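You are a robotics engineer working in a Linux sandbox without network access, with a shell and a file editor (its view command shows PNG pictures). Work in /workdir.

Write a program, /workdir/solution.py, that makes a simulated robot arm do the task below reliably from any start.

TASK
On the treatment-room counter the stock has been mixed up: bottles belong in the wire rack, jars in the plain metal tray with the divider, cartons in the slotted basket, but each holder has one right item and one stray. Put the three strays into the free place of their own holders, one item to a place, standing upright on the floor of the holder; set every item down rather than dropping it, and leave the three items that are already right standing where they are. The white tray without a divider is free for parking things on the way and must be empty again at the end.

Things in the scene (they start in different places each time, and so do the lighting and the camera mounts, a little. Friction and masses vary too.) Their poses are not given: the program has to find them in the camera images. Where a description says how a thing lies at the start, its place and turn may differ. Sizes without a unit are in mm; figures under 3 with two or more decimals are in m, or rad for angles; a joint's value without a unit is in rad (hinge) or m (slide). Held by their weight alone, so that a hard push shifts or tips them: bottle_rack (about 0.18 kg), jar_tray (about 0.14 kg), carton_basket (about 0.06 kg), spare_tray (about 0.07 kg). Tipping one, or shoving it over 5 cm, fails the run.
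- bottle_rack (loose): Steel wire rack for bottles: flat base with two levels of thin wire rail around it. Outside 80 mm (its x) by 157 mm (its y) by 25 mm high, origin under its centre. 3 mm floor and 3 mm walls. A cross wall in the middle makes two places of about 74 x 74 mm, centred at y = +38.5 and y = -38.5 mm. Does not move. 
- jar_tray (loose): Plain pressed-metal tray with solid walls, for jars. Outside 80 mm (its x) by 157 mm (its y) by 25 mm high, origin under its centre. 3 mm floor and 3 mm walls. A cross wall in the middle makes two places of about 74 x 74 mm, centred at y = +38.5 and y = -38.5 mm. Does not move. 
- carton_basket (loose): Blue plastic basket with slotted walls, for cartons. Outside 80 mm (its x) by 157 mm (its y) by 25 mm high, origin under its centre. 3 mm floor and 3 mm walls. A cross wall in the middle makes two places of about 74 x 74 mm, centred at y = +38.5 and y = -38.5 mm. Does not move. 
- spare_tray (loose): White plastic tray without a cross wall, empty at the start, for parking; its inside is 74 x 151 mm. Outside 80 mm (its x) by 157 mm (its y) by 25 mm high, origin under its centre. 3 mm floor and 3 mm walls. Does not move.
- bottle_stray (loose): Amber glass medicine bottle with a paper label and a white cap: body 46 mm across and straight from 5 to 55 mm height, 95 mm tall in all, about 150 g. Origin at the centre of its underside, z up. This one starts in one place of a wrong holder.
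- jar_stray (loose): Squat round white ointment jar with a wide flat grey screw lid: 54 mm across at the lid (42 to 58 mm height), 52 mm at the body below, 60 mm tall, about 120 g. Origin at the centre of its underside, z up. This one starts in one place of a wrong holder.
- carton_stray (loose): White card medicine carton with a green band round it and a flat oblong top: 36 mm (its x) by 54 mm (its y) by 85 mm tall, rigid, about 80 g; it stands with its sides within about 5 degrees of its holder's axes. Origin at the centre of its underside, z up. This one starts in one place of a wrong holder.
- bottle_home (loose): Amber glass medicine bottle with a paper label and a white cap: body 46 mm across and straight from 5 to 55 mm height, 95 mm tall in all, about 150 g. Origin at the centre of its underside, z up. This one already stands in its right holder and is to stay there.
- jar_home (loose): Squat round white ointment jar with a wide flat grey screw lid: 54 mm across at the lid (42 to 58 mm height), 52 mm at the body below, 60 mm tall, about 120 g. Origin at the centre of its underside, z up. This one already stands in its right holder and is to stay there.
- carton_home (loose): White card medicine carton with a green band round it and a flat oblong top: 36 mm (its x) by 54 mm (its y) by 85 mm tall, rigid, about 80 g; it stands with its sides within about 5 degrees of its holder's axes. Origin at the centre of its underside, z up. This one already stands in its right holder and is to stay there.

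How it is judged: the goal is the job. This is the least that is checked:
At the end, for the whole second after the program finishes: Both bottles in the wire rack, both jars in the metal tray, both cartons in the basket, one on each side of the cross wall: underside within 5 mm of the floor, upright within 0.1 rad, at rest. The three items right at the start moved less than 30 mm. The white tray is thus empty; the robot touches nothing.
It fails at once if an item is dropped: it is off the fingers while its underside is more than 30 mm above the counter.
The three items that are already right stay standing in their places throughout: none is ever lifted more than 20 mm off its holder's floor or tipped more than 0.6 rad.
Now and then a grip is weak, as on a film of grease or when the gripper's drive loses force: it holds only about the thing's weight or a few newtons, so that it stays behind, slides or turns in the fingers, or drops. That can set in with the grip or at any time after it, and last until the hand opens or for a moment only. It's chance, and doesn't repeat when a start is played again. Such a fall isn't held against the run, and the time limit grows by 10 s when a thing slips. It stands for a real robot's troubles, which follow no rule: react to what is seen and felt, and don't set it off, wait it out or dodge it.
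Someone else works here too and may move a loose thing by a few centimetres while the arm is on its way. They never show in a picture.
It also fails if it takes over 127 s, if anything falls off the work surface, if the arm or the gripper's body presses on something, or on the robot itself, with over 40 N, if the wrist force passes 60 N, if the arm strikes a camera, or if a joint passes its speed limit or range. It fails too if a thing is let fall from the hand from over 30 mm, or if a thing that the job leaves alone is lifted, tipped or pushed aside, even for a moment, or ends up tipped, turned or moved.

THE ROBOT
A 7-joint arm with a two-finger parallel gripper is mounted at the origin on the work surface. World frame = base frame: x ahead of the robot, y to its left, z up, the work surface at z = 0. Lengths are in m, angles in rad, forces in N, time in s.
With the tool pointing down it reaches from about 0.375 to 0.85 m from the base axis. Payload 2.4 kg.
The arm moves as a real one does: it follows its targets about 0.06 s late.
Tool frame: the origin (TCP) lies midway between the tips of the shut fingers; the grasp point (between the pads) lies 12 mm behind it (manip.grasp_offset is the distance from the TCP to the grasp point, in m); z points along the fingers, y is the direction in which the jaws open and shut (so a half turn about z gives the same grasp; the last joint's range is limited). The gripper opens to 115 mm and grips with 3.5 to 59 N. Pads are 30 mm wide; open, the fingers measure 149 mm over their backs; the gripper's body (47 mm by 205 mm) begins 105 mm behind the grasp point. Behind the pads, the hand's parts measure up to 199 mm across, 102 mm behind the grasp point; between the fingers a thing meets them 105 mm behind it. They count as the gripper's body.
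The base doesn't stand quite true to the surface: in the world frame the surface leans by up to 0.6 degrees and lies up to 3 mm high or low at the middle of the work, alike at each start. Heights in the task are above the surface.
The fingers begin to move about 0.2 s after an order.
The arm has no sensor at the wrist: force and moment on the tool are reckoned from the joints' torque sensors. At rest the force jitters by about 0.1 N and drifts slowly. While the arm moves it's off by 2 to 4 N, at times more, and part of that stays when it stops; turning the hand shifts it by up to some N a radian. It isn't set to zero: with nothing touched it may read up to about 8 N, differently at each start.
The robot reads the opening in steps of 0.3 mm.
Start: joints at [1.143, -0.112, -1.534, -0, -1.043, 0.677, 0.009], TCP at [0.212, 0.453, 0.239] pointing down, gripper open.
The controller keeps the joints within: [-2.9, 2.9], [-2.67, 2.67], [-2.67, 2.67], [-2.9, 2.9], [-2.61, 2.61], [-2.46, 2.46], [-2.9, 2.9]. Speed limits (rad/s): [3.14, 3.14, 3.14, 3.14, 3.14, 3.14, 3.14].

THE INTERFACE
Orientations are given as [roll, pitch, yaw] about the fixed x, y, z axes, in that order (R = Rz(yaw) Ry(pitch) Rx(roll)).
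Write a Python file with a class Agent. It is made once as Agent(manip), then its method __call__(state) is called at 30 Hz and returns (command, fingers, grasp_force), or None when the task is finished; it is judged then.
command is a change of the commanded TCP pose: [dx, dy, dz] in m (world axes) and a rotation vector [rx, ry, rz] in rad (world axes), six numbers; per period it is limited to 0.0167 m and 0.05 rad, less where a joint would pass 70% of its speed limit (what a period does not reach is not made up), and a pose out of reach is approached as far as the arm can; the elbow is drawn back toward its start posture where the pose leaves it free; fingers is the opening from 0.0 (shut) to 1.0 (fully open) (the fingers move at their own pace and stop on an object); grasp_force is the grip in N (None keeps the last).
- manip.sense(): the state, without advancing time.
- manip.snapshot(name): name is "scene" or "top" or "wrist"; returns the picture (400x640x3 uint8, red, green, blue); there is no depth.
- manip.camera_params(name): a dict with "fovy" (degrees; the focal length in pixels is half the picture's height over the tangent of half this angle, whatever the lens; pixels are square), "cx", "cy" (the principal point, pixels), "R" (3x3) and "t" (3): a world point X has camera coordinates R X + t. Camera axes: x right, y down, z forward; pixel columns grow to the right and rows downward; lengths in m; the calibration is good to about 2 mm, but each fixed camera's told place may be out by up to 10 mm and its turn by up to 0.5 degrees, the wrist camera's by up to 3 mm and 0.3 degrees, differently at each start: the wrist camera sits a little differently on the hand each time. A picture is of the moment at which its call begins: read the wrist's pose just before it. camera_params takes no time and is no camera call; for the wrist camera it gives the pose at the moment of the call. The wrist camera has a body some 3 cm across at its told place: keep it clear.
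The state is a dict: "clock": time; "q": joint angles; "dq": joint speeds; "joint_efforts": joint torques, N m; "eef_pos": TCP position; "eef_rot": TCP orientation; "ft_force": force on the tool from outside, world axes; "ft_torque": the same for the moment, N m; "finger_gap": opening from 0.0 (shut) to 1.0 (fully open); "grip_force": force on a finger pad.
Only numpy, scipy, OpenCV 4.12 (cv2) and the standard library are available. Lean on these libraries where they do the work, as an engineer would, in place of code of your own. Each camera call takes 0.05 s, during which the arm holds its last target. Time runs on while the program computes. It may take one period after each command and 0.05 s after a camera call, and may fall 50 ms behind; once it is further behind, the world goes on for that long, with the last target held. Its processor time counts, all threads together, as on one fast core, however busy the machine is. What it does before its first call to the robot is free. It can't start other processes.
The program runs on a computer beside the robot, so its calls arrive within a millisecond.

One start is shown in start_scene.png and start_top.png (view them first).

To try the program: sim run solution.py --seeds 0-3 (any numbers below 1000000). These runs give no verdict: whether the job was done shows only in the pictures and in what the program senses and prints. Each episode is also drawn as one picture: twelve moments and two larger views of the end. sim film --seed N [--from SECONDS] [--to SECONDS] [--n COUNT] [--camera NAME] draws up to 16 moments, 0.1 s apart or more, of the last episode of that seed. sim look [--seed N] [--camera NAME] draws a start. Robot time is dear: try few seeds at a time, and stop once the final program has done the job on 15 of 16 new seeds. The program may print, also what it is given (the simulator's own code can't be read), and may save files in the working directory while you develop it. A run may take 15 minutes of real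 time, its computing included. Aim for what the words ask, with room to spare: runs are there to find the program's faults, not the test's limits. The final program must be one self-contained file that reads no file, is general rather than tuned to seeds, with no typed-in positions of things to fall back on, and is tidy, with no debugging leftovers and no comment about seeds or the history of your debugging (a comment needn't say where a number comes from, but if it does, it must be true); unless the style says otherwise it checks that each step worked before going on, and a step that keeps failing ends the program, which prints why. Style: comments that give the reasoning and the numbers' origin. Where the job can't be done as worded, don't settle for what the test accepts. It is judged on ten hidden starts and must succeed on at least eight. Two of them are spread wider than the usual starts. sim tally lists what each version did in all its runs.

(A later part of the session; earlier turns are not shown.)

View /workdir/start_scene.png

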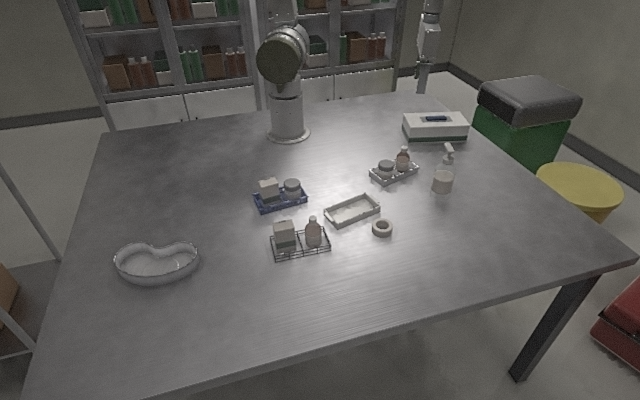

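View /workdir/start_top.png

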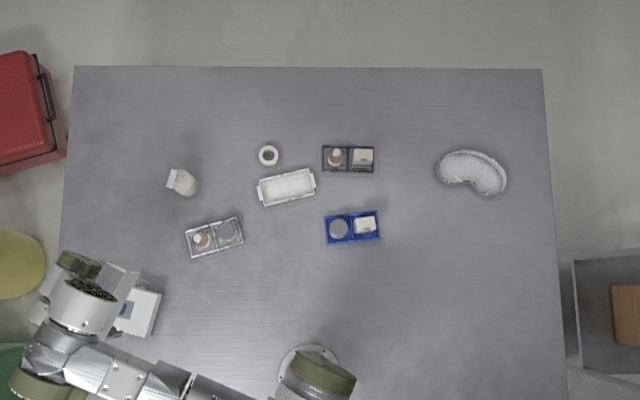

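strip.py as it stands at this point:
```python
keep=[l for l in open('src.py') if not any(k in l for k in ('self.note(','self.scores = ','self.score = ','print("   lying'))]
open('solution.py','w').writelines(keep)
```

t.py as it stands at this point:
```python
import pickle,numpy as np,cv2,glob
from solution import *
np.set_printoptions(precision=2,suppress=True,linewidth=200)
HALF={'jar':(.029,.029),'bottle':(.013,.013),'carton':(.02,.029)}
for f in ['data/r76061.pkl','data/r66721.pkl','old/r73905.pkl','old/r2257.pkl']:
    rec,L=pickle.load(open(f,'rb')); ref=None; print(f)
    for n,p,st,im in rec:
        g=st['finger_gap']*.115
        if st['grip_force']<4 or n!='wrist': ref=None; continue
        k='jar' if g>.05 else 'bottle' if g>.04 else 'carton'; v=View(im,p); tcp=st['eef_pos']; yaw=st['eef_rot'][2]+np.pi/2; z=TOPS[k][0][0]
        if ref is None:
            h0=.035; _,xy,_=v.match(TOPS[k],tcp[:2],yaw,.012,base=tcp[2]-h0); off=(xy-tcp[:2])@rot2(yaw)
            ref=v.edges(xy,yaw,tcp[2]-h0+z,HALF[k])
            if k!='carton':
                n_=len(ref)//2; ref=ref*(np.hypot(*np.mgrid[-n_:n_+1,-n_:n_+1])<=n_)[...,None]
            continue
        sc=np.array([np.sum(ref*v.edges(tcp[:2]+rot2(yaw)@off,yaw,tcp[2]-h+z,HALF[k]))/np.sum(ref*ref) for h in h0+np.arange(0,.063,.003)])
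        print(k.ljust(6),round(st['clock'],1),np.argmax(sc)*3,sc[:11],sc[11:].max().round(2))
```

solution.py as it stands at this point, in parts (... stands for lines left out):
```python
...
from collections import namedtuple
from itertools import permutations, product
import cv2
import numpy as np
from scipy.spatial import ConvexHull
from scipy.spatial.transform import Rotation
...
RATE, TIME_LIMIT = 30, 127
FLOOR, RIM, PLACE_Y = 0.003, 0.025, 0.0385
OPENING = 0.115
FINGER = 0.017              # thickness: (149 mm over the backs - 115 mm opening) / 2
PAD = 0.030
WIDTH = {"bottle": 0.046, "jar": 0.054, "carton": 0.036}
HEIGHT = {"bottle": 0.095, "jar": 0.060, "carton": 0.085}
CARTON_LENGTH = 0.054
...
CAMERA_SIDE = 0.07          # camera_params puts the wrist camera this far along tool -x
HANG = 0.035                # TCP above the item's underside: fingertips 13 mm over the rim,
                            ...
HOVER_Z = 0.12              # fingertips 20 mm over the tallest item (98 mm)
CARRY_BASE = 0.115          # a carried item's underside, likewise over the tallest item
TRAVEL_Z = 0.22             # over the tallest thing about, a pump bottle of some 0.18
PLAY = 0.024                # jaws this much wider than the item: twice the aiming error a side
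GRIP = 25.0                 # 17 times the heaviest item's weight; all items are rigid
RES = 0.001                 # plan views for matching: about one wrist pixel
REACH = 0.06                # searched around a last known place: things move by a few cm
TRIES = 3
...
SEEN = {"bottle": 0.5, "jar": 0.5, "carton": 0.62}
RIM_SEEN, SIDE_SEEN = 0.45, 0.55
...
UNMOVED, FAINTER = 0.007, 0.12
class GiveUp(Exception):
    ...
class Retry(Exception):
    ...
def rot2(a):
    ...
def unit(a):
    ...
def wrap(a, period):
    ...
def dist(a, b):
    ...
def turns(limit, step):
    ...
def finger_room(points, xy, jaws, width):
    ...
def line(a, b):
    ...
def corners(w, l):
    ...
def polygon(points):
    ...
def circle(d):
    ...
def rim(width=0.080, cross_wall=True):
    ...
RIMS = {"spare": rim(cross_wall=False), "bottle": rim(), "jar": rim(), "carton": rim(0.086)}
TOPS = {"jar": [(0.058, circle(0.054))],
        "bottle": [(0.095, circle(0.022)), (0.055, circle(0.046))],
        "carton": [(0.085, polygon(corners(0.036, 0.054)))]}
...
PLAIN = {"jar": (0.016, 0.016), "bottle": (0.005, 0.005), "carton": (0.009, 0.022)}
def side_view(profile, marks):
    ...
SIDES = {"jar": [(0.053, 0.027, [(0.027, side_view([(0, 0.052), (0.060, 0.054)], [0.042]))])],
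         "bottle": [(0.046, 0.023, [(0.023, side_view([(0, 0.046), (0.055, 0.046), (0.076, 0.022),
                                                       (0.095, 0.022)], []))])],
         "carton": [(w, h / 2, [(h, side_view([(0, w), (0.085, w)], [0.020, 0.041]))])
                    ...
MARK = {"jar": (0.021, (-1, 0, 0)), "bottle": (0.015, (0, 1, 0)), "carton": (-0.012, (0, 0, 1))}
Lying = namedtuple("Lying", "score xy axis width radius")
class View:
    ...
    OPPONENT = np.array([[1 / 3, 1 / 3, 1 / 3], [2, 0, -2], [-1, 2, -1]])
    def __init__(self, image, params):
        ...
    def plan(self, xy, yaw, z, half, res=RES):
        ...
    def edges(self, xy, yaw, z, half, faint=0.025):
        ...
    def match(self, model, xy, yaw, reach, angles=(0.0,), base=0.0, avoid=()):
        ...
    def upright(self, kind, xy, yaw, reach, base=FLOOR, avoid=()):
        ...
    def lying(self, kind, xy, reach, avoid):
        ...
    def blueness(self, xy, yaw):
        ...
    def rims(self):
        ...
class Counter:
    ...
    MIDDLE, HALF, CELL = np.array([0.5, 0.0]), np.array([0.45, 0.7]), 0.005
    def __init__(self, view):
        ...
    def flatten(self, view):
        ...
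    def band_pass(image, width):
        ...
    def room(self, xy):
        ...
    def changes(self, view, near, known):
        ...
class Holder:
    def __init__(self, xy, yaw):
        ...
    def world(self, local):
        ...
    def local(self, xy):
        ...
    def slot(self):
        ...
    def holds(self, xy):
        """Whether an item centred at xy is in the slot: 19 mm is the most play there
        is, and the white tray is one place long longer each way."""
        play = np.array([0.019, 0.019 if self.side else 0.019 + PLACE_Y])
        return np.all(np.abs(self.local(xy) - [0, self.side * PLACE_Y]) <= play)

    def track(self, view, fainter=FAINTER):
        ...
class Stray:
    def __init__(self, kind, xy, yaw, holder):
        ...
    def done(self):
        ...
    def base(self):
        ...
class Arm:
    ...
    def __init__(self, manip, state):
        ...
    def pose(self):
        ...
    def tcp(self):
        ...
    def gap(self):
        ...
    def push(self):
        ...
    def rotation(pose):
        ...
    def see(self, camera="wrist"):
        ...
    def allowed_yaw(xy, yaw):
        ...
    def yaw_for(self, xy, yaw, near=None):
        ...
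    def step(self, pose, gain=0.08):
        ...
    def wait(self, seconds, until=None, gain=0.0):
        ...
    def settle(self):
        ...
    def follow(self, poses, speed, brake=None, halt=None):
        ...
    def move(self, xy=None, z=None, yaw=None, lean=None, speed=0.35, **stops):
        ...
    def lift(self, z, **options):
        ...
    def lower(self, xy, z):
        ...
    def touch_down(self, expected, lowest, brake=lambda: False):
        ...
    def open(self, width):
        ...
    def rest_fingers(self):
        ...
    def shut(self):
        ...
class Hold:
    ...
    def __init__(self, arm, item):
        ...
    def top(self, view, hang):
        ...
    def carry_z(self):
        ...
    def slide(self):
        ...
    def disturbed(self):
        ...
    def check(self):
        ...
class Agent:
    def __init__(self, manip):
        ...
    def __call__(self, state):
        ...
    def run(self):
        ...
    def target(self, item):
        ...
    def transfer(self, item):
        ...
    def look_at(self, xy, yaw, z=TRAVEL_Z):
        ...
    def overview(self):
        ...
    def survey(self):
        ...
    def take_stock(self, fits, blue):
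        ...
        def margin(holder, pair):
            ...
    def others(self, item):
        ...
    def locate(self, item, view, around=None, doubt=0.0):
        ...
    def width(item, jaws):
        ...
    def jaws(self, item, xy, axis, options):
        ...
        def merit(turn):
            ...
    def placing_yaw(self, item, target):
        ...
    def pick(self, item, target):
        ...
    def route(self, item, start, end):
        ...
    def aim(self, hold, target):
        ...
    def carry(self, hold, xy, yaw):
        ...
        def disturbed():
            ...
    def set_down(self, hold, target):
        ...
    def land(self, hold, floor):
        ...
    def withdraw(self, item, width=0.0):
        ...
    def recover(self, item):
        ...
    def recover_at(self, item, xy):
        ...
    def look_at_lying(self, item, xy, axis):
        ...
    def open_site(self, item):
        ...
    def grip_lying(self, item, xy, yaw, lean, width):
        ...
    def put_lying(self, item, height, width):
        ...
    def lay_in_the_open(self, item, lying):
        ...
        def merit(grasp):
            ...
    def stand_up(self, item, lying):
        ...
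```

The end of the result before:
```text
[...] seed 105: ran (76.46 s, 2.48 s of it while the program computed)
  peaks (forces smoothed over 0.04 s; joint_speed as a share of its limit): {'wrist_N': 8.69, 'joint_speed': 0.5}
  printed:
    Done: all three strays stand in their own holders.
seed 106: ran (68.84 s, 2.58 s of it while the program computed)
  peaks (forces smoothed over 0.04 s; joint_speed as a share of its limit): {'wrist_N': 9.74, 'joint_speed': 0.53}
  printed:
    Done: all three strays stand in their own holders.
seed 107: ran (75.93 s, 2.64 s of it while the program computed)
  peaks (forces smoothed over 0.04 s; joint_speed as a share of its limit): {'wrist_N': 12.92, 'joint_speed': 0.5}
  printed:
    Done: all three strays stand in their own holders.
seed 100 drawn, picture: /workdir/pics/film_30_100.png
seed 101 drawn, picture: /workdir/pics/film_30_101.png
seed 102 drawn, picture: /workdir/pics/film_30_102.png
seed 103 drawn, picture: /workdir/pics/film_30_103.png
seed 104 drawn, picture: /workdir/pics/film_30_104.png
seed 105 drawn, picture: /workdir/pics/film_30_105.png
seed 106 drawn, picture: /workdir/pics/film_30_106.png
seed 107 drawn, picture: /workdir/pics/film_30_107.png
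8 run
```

```bash
cd /workdir; cat > ends.py <<'E'
import cv2,numpy as np,sys,re
fs=re.findall(r'picture: (\S+)',open(sys.argv[1]).read()); T=[]
for f in fs:
    im=cv2.imread(f); end=im[675:,600:][110:330,140:470]
    t=cv2.resize(end,None,fx=2,fy=2,interpolation=cv2.INTER_CUBIC); cv2.putText(t,f.split('_')[-1][:-4],(5,25),0,.8,(0,255,255),2); T.append(t)
while len(T)%3: T.append(T[0]*0)
cv2.imwrite('m.png',np.vstack([np.hstack(T[i:i+3]) for i in range(0,len(T),3)]))
E
python3 ends.py f1.txt
```

View /workdir/m.png

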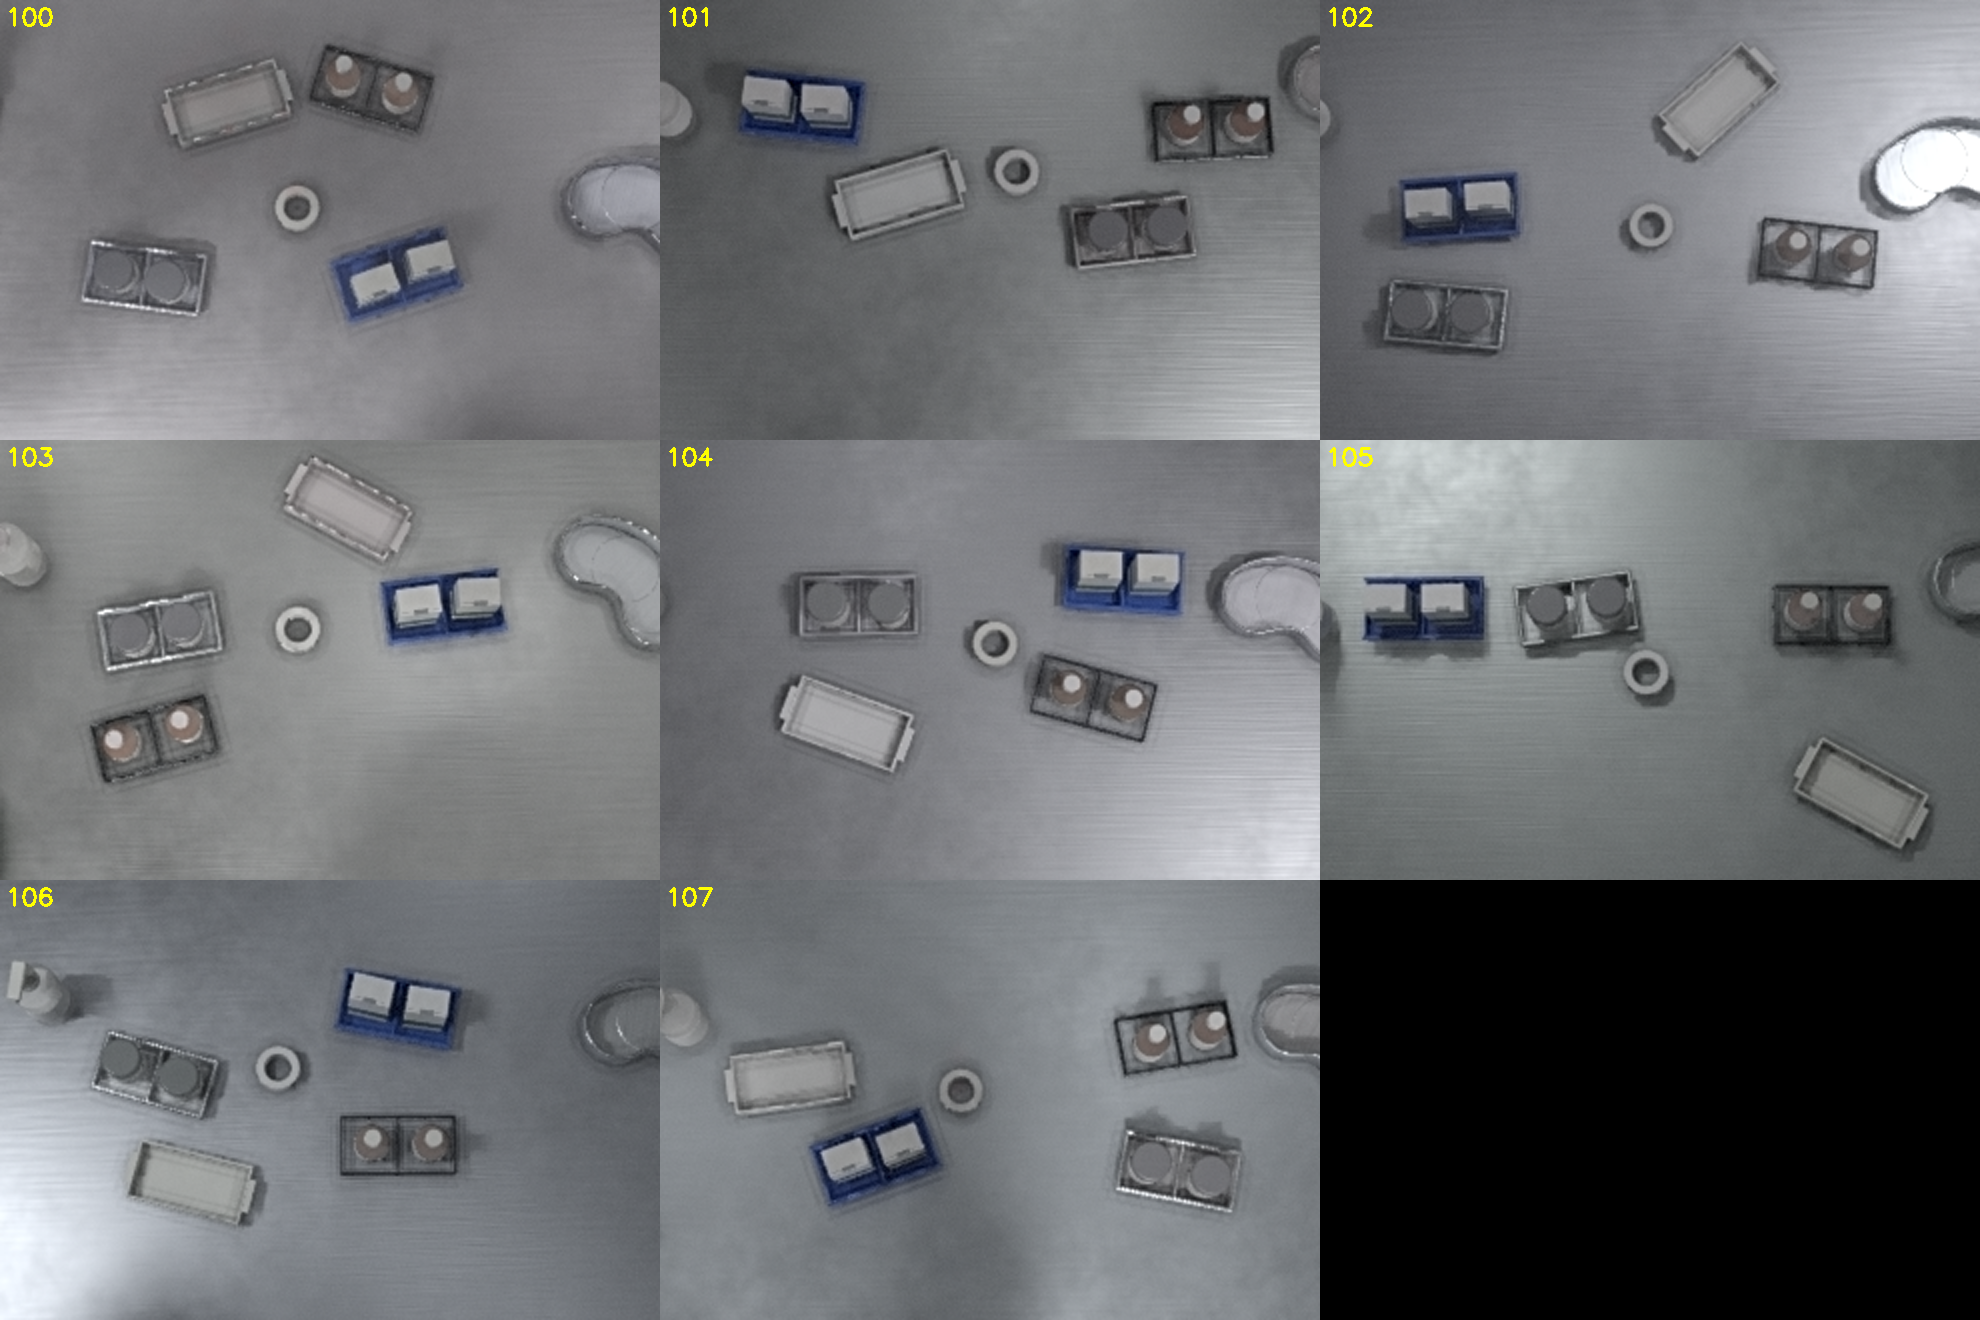

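```bash
cd /workdir; python3 - <<'E'
s=open('src.py').read()
a='is, and the white tray is one place long longer each way.'
assert a in s
open('src.py','w').write(s.replace(a,'is in a place, and in the white tray it may stand anywhere along.'))
E
python3 strip.py; sim run solution.py --seeds 108-115 | tee f2.txt; python3 ends.py f2.txt
```

View /workdir/m.png

```text
seed 108: ran (71.93 s, 2.5 s of it while the program computed)
  peaks (forces smoothed over 0.04 s; joint_speed as a share of its limit): {'wrist_N': 8.09, 'joint_speed': 0.58}
  printed:
    Done: all three strays stand in their own holders.
seed 109: ran (73.74 s, 2.52 s of it while the program computed)
  peaks (forces smoothed over 0.04 s; joint_speed as a share of its limit): {'wrist_N': 13.51, 'joint_speed': 0.59}
  printed:
    Done: all three strays stand in their own holders.
seed 110: ran (71.73 s, 2.74 s of it while the program computed)
  peaks (forces smoothed over 0.04 s; joint_speed as a share of its limit): {'wrist_N': 11.72, 'joint_speed': 0.47}
  printed:
    Done: all three strays stand in their own holders.
seed 111: ran (69.94 s, 2.46 s of it while the program computed)
  peaks (forces smoothed over 0.04 s; joint_speed as a share of its limit): {'wrist_N': 11.89, 'joint_speed': 0.47}
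  printed:
    Done: all three strays stand in their own holders.
seed 112: ran (78.21 s, 2.56 s of it while the program computed)
  peaks (forces smoothed over 0.04 s; joint_speed as a share of its limit): {'wrist_N': 11.66, 'joint_speed': 0.5}
  printed:
    Done: all three strays stand in their own holders.
seed 113: ran (81.48 s, 2.9 s of it while the program computed)
  peaks (forces smoothed over 0.04 s; joint_speed as a share of its limit): {'wrist_N': 12.02, 'joint_speed': 0.49}
  printed:
    Failed: the carton slid in the fingers and was put back
    Done: all three strays stand in their own holders.
seed 114: ran (75.93 s, 2.58 s of it while the program computed)
  peaks (forces smoothed over 0.04 s; joint_speed as a share of its limit): {'wrist_N': 14.11, 'joint_speed': 0.47}
  printed:
    Done: all three strays stand in their own holders.
seed 115: ran (69.64 s, 2.61 s of it while the program computed)
  peaks (forces smoothed over 0.04 s; joint_speed as a share of its limit): {'wrist_N': 11.62, 'joint_speed': 0.45}
  printed:
    Done: all three strays stand in their own holders.
seed 108 drawn, picture: /workdir/pics/film_38_108.png
seed 109 drawn, picture: /workdir/pics/film_38_109.png
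seed 110 drawn, picture: /workdir/pics/film_38_110.png
seed 111 drawn, picture: /workdir/pics/film_38_111.png
seed 112 drawn, picture: /workdir/pics/film_38_112.png
seed 113 drawn, picture: /workdir/pics/film_38_113.png
seed 114 drawn, picture: /workdir/pics/film_38_114.png
seed 115 drawn, picture: /workdir/pics/film_38_115.png
8 run
```

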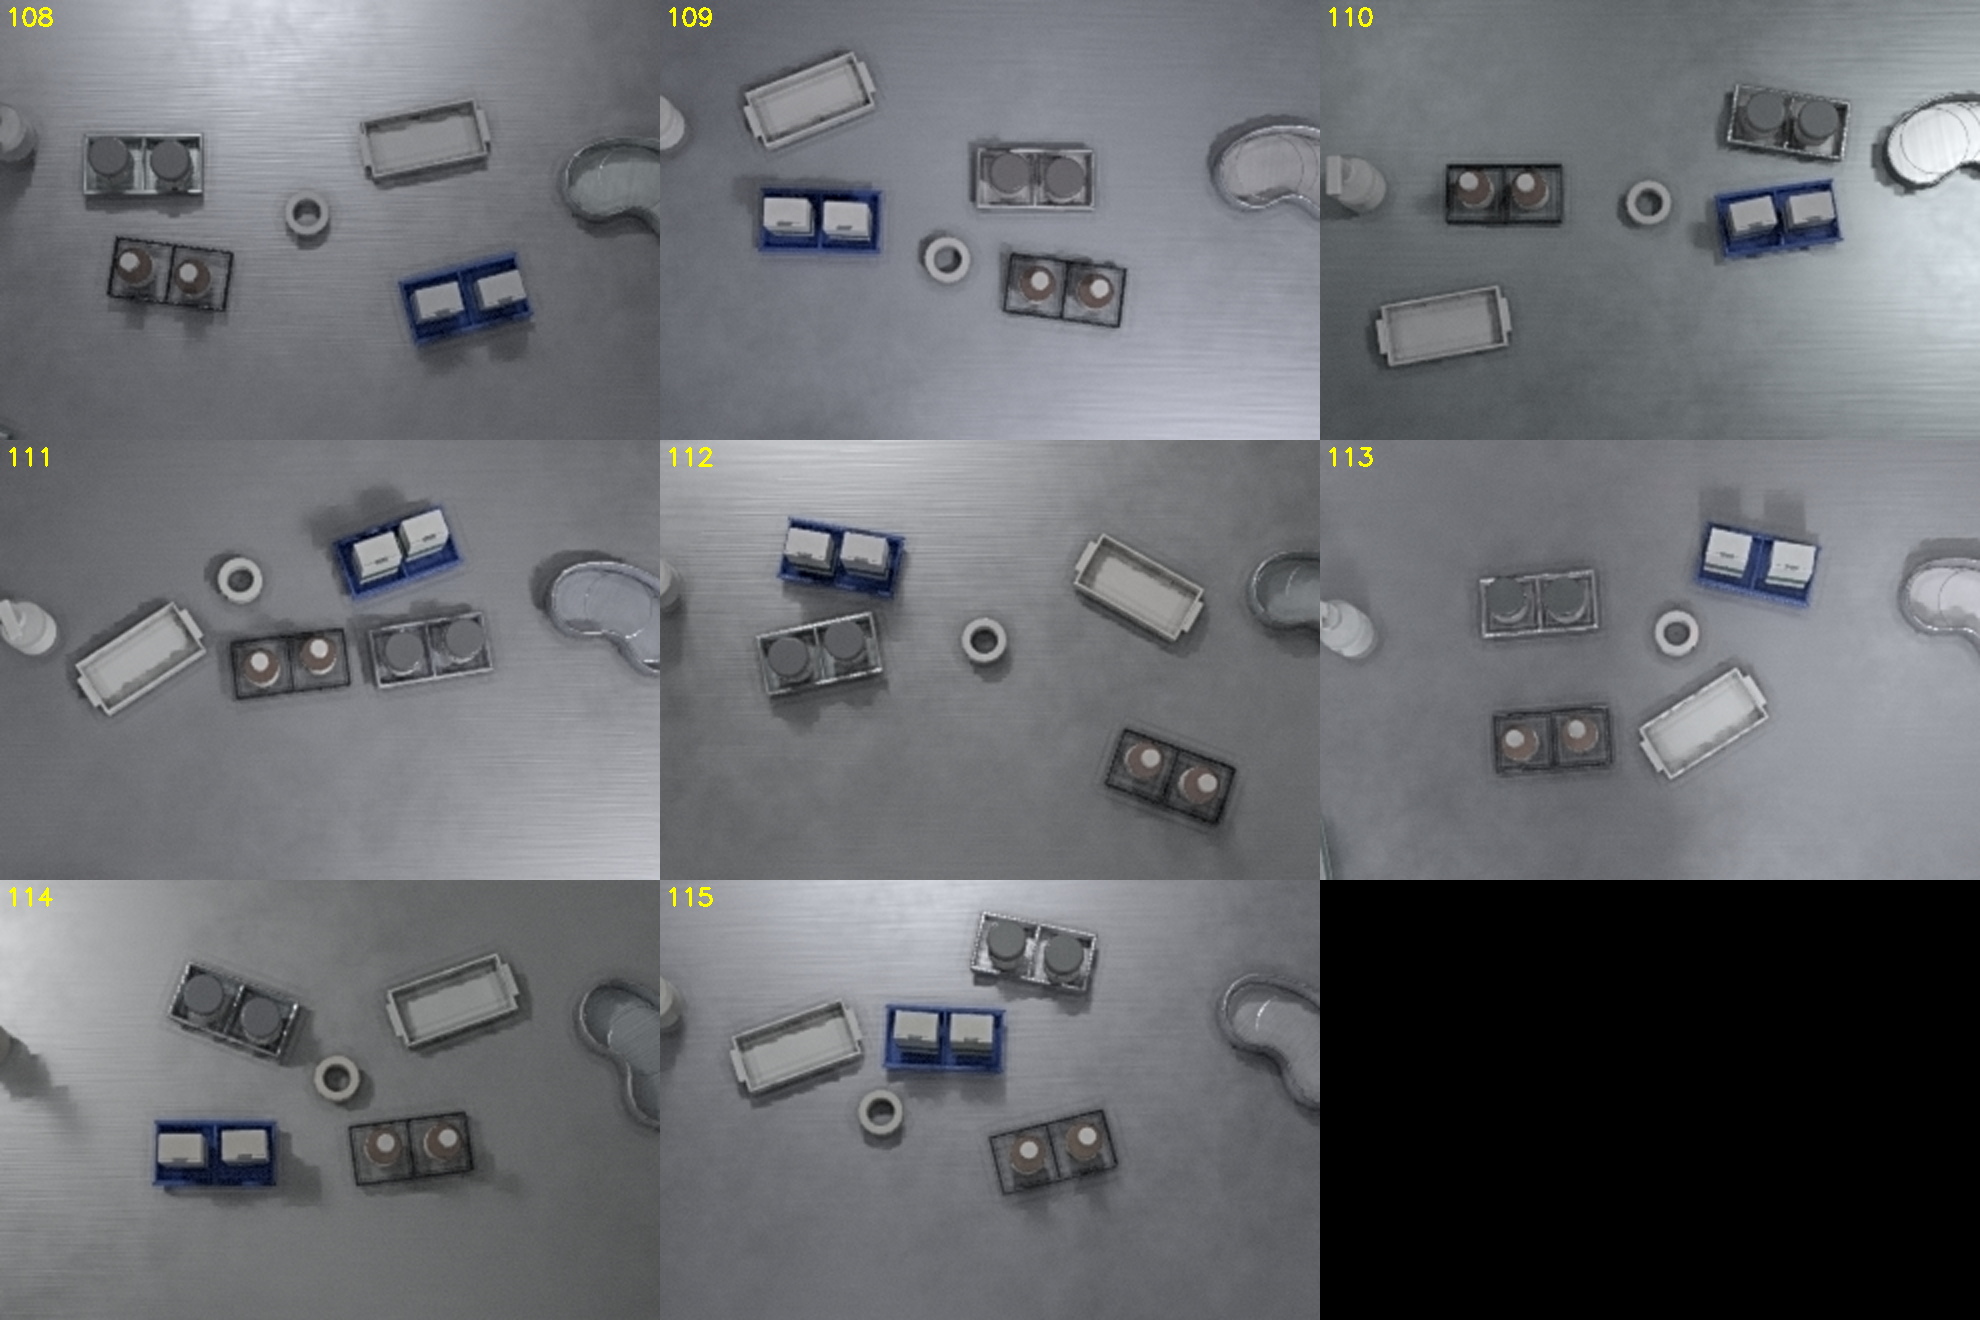

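```bash
cd /workdir; for s in $(seq 100 115); do f=$(sim look --seed $s --camera top | awk '{print $2}'); mv $f looks/top_$s.png; done; cat > t.py <<'E'
import cv2,numpy as np,glob,pickle
from solution import *
np.set_printoptions(precision=3,suppress=True)
T=[]
for s in range(100,116):
    end=cv2.imread(glob.glob(f'pics/film_3*_{s}.png')[0])[675:,600:]; st=cv2.imread(f'looks/top_{s}.png')
    g=lambda i:cv2.cvtColor(i,cv2.COLOR_BGR2GRAY).astype(np.float32)
    e=g(end); a=g(st); W=np.array([[.88*1.28,0,0],[0,.88*1.28,0]],np.float32)
    k=end.shape[0]/400; W=np.array([[k,0,300-320*k],[0,k,0]],np.float32)
    _,W=cv2.findTransformECC(a[40:360,80:560],e,W+np.array([[0,0,80*k],[0,0,40*k]],np.float32),cv2.MOTION_AFFINE)
    b=cv2.warpAffine(e,W,(480,320),flags=cv2.WARP_INVERSE_MAP|cv2.INTER_LINEAR); a=a[40:360,80:560]; b*=a.mean()/b.mean()
    T.append(np.clip(np.dstack([a,a,b])*1.2,0,255).astype(np.uint8)[30:260,40:460])
cv2.imwrite('m.png',np.vstack([np.hstack(T[i:i+4]) for i in range(0,16,4)]))
for f,k,t in (('76061','carton',48.9),('66721','bottle',58.1),('41224','jar',26.7)):
    rec=pickle.load(open(f'data/r{f}.pkl','rb'))[0]; r=min(rec,key=lambda r:abs(r[2]['clock']-t))
    xy=r[2]['eef_pos'][:2]-.07*unit(r[2]['eef_rot'][2]); print(k,View(r[3],r[1]).lying(k,xy,REACH,[]))
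    tops=[View(r[3],r[1]) for r in rec if r[0]=='top']; print('  ',Counter(tops[0]).changes(tops[1],xy+.1,np.zeros((1,2)))[:2])
E
python3 t.py; grep -n "note(\|seed\|debug\|open(\"" solution.py; python3 -m pyflakes solution.py 2>/dev/null; wc -l solution.py; sim tally solution.py
```

View /workdir/m.png

```text
carton Lying(score=0.9069075584411621, xy=array([0.566, 0.06 ]), axis=np.float64(1.1519173063162575), width=0.036, radius=0.027)
   [array([0.675, 0.13 ]), array([0.58, 0.08])]
bottle Lying(score=0.7460527420043945, xy=array([ 0.733, -0.12 ]), axis=np.float64(0.3490658503988659), width=0.046, radius=0.023)
   [array([ 0.735, -0.11 ]), array([0.64, 0.17])]
jar Lying(score=0.6776824593544006, xy=array([ 0.312, -0.01 ]), axis=np.float64(-2.9670597283903604), width=0.053, radius=0.027)
   [array([ 0.46, -0.15]), array([ 0.32, -0.03])]
995 solution.py
versions 1-3: 5 runs
version 4, probe.py: 1 runs, on seeds 0; peak wrist force 2 N, highest fall 0 mm, largest shift of a thing to be left alone 0 mm
version 5, dev.py: 6 runs, on seeds 1-6; peak wrist force 15 N, highest fall 0 mm, largest shift of a thing to be left alone 1 mm
version 6, dev.py: 1 runs, on seeds 8; peak wrist force 12 N, highest fall 0 mm, largest shift of a thing to be left alone 0 mm
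version 7, dev.py: 3 runs, on seeds 8-10; peak wrist force 3 N, highest fall 94 mm, largest shift of a thing to be left alone 2 mm
version 8, dev.py: 1 runs, on seeds 9; peak wrist force 10 N, highest fall 77 mm, largest shift of a thing to be left alone 0 mm
version 9, d1.py: 1 runs, on seeds 10; peak wrist force 11 N, highest fall 72 mm, largest shift of a thing to be left alone 1 mm
version 10, d2.py: 1 runs, on seeds 11; peak wrist force 11 N, highest fall 70 mm, largest shift of a thing to be left alone 0 mm
version 11, d1.py: 1 runs, on seeds 12; peak wrist force 12 N, highest fall 0 mm, largest shift of a thing to be left alone 0 mm
version 12, d2.py: 1 runs, on seeds 13; peak wrist force 11 N, highest fall 0 mm, largest shift of a thing to be left alone 0 mm
version 13, d3.py: 1 runs, on seeds 14; peak wrist force 14 N, highest fall 6 mm, largest shift of a thing to be left alone 0 mm
version 14, solution.py: 8 runs, on seeds 100-107; peak wrist force 15 N, highest fall 0 mm, largest shift of a thing to be left alone 0 mm
version 15, solution.py as it stands: 8 runs, on seeds 108-115; peak wrist force 14 N, highest fall 0 mm, largest shift of a thing to be left alone 0 mm
```

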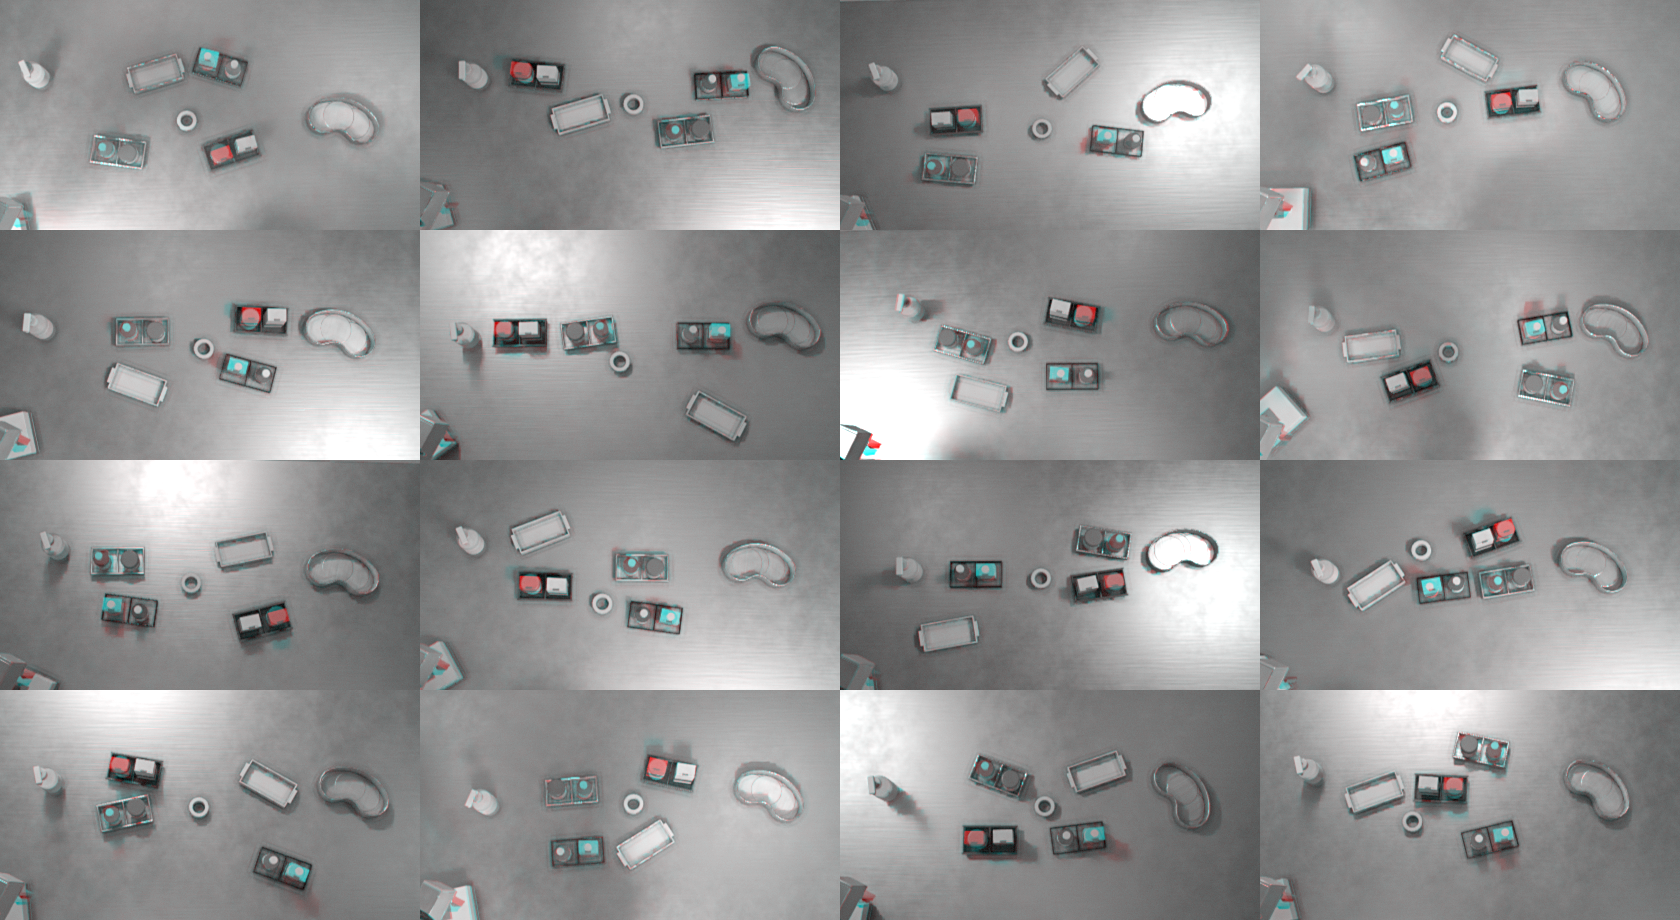

